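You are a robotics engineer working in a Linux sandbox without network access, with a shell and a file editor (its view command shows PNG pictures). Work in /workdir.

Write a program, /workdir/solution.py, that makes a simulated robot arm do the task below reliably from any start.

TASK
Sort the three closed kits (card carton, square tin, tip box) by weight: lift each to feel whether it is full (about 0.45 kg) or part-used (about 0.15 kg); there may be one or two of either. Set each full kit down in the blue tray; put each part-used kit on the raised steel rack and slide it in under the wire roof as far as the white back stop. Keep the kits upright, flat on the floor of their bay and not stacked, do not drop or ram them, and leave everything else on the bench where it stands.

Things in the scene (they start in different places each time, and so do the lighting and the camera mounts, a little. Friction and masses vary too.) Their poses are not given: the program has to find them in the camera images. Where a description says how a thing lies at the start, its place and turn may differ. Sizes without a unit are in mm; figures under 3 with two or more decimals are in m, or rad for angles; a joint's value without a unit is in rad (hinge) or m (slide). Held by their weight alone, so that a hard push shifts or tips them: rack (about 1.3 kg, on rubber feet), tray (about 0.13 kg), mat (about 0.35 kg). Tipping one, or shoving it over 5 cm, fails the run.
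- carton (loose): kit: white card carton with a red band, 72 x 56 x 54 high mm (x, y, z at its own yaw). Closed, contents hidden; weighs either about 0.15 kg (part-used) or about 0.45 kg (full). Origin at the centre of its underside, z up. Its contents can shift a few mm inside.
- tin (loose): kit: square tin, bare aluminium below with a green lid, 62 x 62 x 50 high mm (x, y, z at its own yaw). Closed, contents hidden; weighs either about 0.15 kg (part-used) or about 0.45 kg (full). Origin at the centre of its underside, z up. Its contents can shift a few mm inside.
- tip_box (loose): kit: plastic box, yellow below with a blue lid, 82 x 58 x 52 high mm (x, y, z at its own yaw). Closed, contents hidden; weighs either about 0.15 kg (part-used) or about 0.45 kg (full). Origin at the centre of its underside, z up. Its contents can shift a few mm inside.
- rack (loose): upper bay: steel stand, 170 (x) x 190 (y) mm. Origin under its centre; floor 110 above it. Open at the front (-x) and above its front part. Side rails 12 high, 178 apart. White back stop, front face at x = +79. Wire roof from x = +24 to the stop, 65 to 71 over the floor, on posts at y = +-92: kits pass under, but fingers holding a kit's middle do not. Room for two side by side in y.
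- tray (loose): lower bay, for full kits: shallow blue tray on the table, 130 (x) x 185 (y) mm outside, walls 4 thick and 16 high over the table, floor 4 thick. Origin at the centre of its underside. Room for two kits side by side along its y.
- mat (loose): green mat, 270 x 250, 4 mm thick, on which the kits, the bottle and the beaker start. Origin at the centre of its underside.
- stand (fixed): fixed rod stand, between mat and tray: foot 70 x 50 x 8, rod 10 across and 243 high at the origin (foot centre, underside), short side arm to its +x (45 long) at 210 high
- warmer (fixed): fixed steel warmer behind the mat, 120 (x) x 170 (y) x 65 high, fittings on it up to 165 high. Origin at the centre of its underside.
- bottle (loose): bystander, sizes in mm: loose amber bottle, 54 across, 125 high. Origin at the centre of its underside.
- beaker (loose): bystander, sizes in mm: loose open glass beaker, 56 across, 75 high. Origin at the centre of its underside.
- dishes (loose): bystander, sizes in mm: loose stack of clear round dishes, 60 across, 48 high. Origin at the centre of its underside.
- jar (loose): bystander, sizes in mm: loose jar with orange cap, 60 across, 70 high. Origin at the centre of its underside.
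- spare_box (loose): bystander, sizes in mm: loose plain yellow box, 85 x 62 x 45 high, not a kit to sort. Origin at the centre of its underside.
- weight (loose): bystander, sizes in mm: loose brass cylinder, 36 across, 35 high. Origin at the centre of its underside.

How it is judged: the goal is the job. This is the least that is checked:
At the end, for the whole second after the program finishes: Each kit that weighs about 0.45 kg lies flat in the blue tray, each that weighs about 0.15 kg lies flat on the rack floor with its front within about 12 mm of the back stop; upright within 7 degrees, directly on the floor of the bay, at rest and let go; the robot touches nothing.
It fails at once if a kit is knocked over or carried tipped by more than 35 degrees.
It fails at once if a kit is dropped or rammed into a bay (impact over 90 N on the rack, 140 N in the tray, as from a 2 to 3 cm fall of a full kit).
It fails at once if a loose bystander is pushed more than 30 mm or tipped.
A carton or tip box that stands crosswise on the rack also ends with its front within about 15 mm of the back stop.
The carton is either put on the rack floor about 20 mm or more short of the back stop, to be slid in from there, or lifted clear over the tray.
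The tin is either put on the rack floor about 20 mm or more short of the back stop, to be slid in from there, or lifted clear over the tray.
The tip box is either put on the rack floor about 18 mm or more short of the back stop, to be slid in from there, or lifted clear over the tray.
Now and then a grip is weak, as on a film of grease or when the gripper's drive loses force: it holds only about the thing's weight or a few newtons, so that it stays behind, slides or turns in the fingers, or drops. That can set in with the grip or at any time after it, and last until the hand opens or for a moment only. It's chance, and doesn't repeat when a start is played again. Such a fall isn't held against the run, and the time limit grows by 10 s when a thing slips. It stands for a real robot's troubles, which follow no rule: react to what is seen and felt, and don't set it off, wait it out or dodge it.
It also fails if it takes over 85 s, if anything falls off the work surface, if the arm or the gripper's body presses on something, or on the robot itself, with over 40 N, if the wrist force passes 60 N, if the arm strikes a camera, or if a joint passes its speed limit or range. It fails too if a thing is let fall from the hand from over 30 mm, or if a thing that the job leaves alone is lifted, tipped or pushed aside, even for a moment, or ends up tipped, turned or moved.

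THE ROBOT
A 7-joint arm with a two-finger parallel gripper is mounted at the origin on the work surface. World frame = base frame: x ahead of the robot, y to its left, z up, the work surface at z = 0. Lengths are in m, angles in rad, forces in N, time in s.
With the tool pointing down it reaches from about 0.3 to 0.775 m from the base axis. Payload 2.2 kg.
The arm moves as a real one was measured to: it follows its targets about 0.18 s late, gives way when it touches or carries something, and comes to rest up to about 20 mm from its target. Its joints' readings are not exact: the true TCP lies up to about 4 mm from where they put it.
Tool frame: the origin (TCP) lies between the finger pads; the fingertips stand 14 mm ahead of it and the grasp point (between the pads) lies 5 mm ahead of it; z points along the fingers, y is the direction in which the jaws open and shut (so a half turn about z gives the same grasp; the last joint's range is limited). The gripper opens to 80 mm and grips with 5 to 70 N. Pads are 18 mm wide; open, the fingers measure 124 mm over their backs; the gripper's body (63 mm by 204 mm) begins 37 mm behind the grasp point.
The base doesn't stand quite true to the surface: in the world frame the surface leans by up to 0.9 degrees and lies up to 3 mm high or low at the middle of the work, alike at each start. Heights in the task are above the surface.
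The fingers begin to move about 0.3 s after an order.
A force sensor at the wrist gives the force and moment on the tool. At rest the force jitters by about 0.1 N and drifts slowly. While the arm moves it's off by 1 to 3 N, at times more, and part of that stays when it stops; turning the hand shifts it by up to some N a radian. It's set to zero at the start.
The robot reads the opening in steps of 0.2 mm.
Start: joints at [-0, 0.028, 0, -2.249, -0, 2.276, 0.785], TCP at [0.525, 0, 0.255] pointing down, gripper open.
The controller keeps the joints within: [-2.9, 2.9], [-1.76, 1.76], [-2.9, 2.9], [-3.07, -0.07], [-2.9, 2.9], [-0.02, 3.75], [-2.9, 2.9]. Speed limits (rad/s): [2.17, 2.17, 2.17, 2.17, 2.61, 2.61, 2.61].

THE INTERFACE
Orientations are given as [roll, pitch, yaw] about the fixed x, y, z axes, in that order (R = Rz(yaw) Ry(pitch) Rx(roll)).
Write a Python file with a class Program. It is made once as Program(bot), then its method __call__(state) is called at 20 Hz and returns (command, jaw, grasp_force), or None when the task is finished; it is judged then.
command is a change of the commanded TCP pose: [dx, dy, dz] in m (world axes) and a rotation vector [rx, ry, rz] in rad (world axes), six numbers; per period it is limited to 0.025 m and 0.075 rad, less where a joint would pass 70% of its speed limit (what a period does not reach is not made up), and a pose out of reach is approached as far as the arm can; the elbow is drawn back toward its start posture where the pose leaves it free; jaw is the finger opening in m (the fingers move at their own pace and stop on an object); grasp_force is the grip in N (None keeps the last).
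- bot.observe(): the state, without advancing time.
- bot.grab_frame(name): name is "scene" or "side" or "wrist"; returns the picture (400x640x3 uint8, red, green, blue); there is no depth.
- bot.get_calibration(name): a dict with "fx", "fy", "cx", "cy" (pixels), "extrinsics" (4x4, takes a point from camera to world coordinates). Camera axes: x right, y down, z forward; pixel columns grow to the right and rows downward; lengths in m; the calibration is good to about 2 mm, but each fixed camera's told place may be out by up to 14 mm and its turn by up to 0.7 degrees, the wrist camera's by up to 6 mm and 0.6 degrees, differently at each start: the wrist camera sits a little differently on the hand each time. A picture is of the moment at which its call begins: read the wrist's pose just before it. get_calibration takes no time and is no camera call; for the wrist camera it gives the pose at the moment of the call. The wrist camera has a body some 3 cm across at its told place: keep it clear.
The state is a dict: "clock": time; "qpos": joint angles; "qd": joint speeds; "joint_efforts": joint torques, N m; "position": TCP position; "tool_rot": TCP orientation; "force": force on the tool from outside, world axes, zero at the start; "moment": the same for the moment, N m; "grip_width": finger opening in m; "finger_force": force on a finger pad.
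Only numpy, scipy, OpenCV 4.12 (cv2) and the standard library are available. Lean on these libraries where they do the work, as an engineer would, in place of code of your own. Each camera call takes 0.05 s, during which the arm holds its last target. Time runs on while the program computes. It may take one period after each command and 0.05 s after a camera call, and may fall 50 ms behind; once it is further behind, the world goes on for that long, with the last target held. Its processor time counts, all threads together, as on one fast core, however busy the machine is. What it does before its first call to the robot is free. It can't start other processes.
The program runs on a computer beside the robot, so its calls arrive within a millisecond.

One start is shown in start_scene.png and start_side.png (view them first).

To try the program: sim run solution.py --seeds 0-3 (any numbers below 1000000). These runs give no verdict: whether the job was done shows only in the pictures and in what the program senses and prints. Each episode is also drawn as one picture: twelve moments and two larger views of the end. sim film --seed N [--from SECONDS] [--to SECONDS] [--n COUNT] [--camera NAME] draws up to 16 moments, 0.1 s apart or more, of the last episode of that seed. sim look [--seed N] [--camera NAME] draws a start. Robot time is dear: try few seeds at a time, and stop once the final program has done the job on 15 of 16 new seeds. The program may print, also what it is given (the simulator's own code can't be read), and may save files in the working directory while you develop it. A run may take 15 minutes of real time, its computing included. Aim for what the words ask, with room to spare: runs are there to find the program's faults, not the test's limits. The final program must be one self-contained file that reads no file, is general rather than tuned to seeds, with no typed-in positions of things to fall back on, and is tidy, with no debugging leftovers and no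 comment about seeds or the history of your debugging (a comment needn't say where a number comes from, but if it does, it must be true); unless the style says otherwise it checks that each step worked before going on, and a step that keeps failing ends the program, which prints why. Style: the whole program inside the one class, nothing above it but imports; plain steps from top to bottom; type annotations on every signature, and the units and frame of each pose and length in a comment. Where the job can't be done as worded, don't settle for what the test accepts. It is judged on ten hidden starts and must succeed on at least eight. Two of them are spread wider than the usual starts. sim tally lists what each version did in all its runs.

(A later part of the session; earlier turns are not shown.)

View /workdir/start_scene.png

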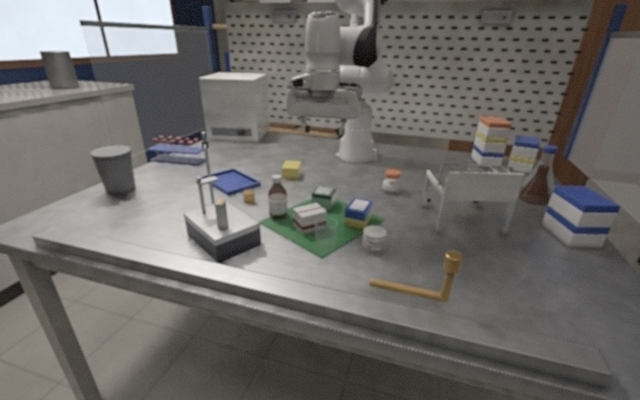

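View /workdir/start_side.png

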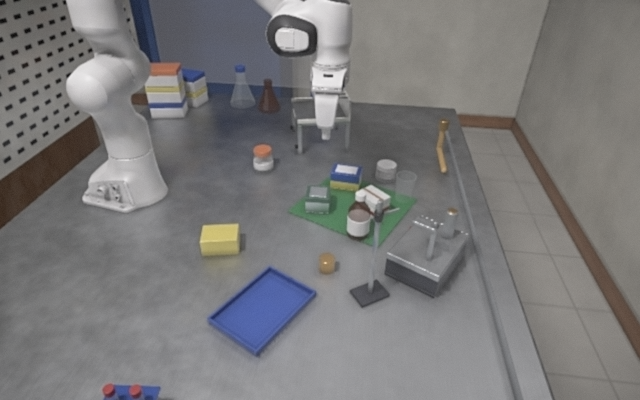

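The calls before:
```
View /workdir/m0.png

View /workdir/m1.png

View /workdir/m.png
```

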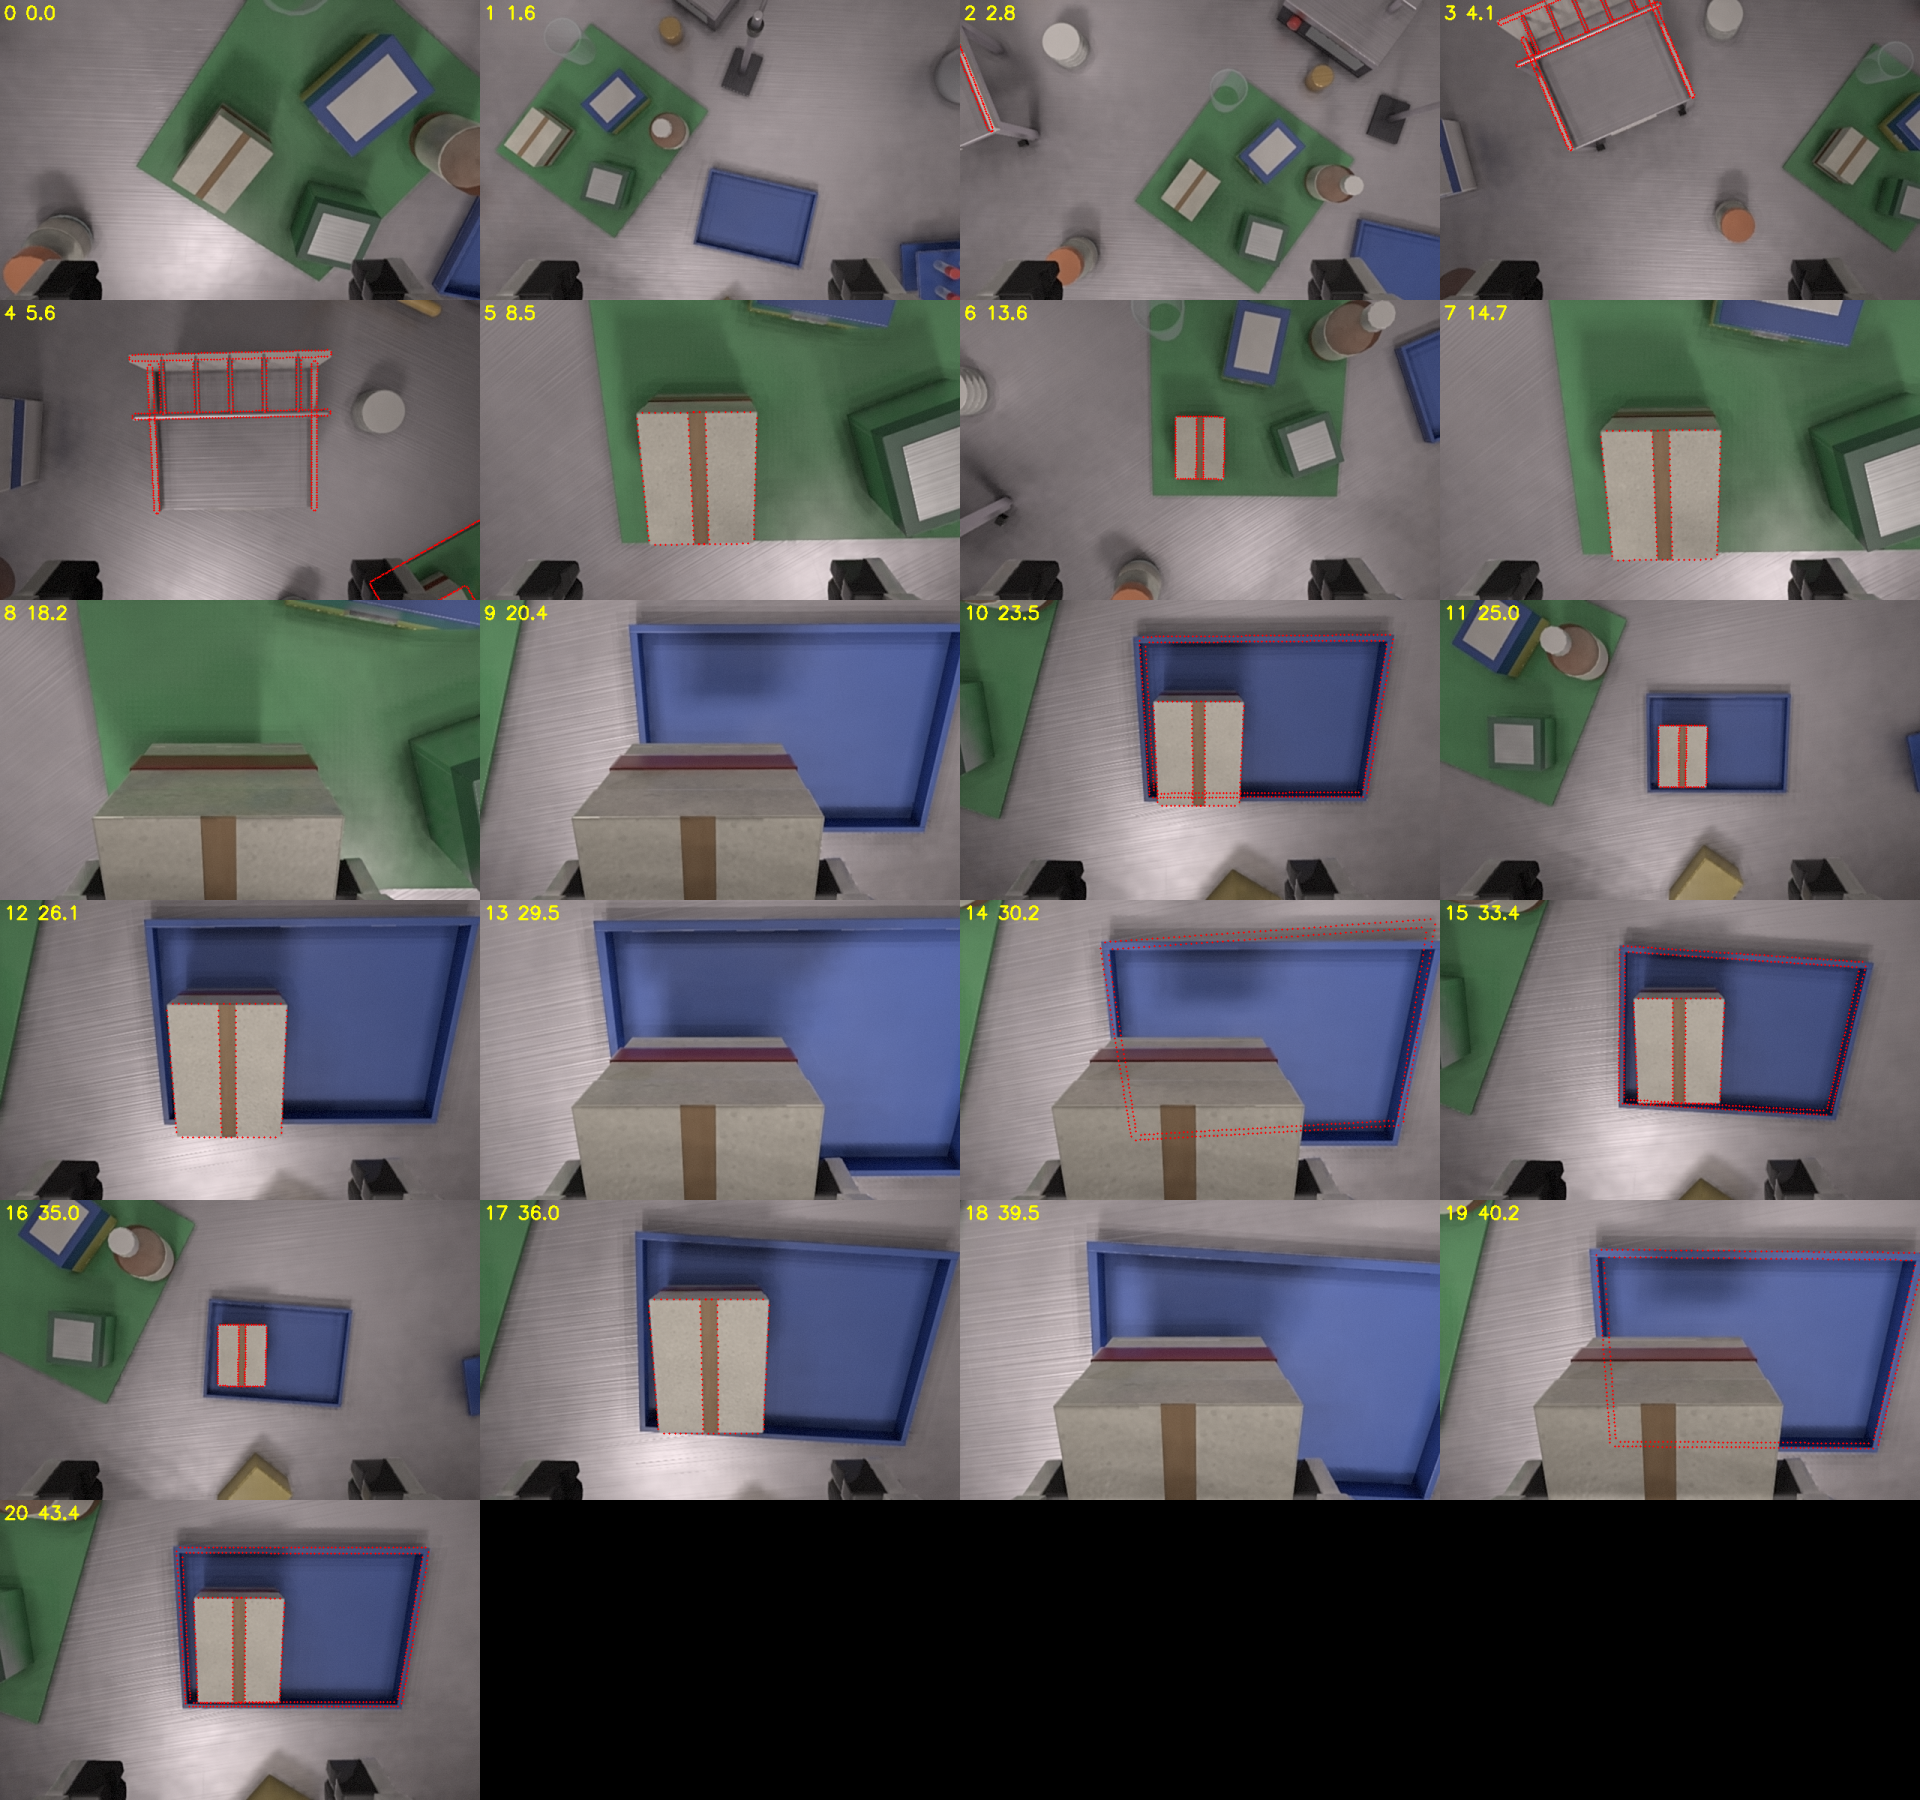

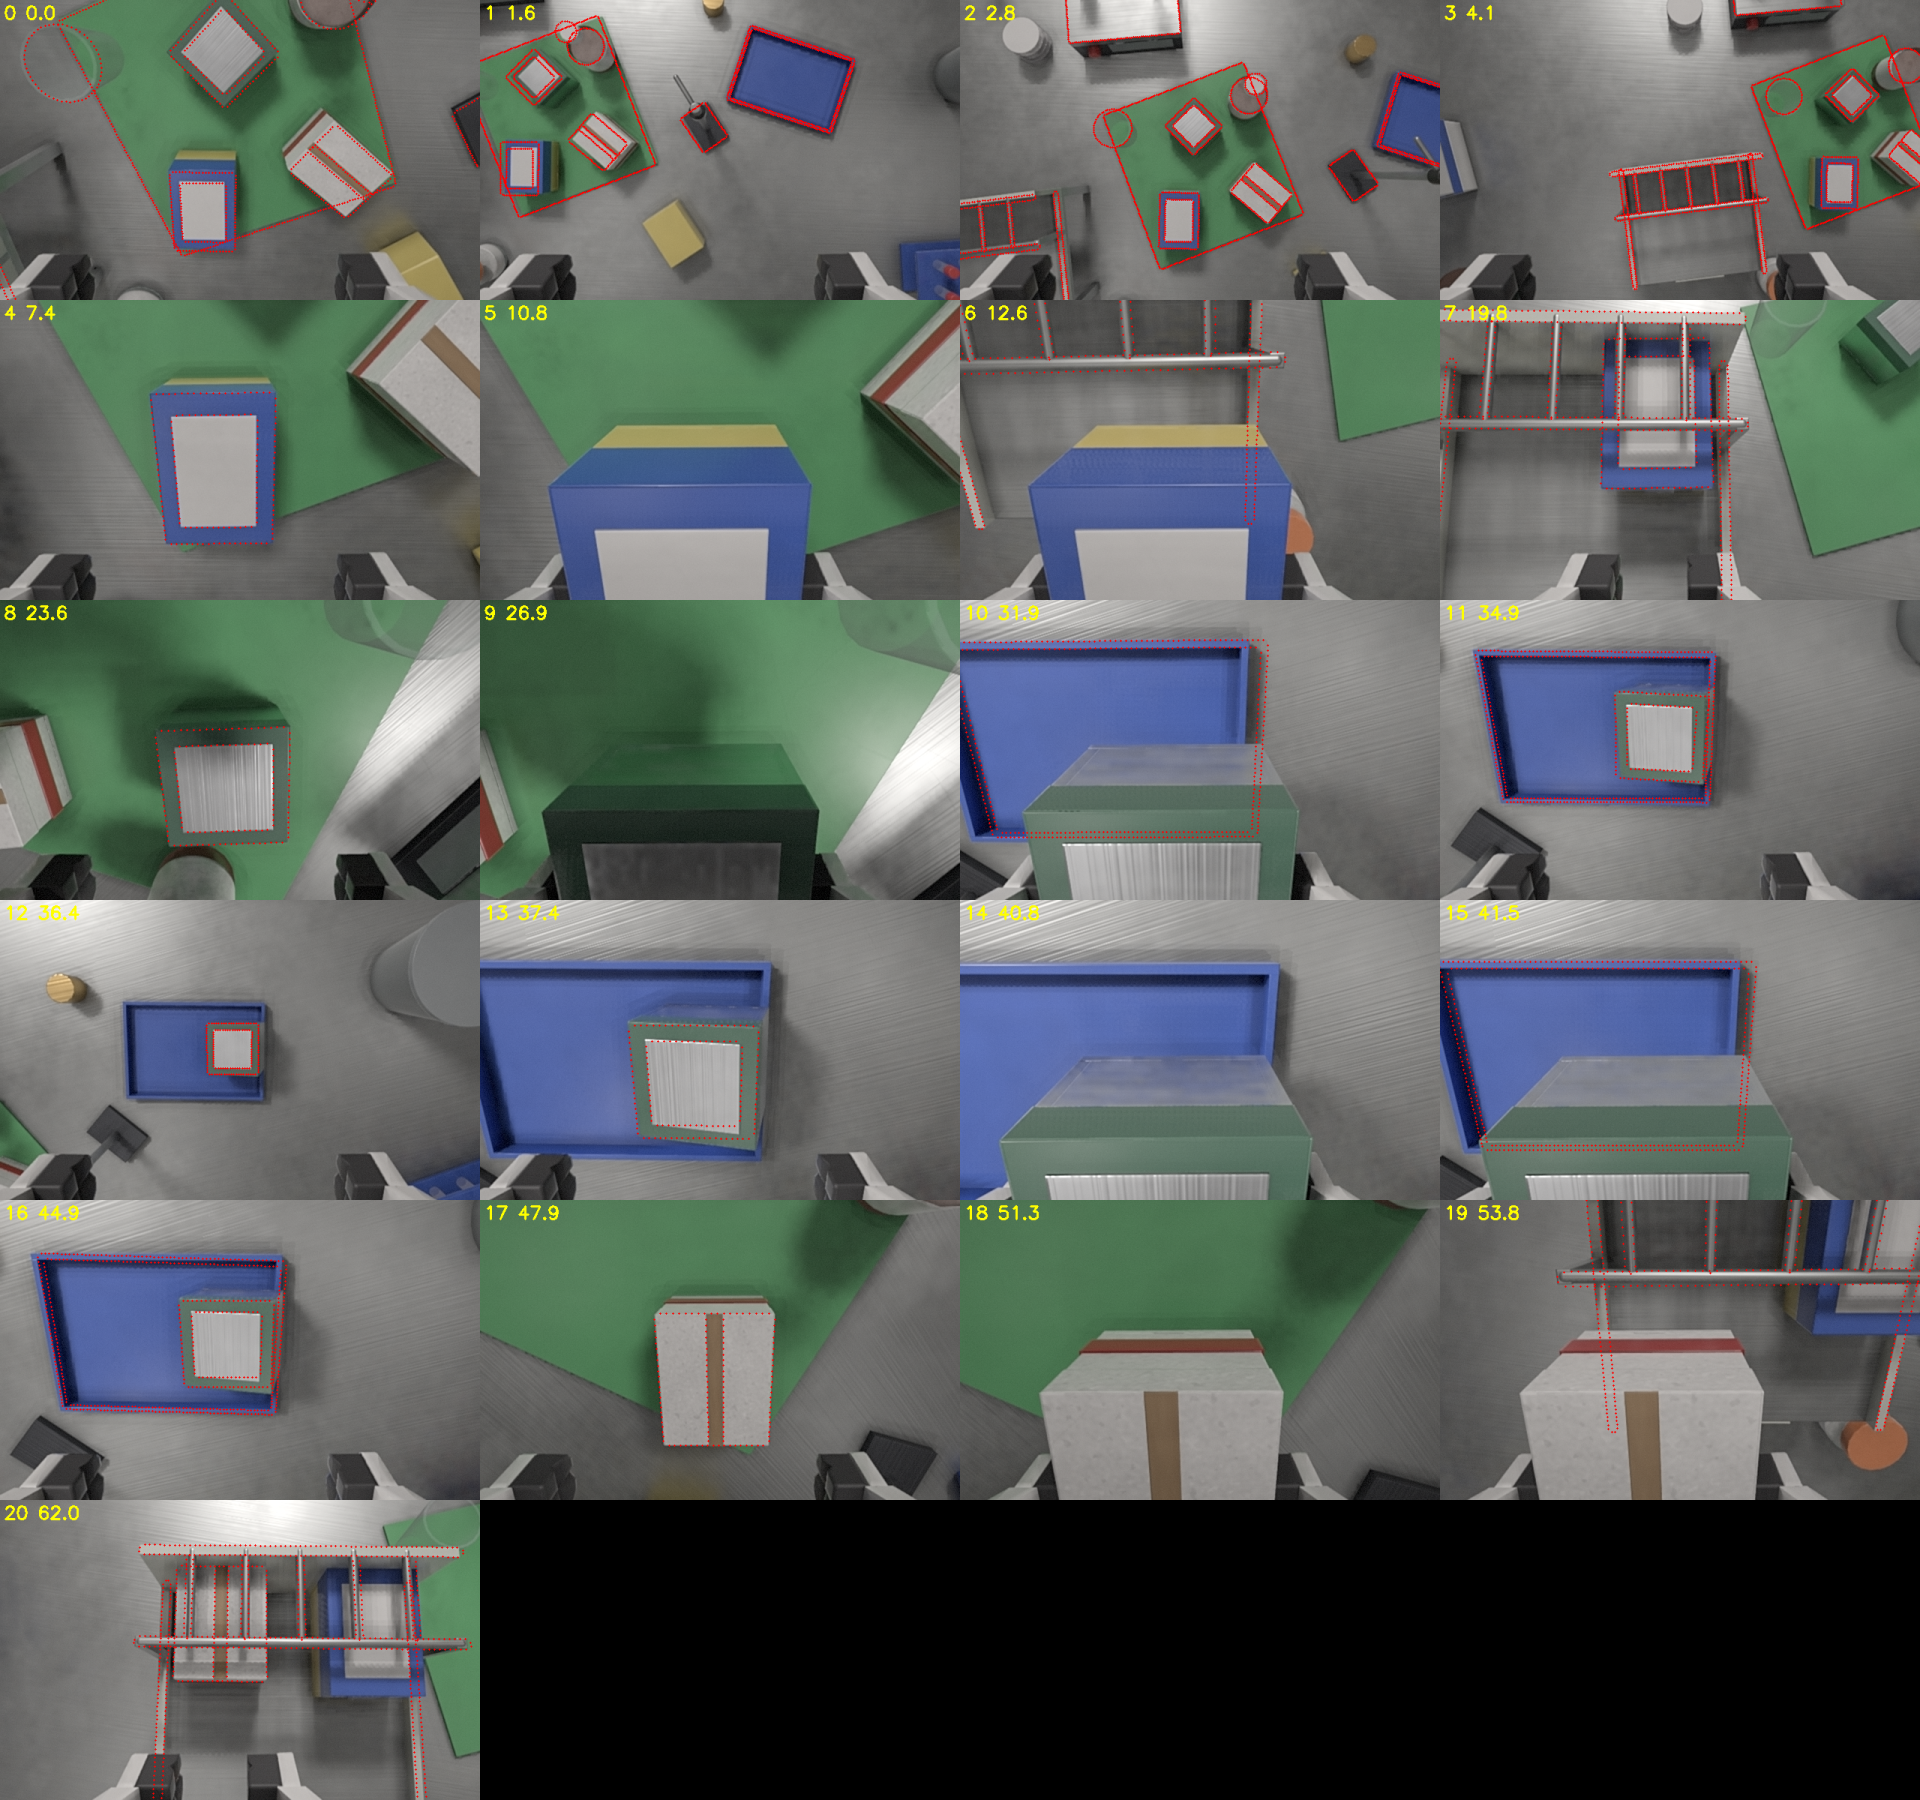

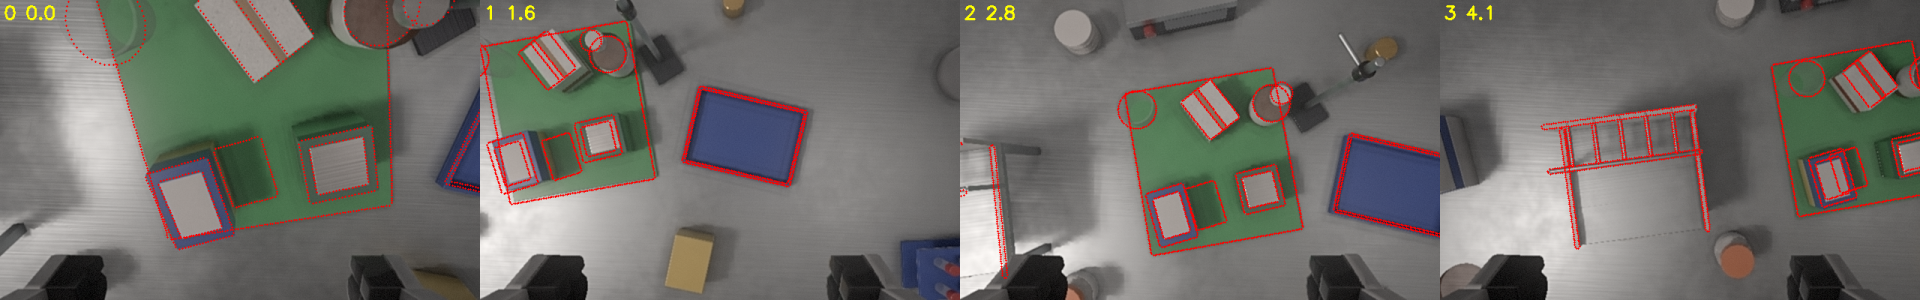

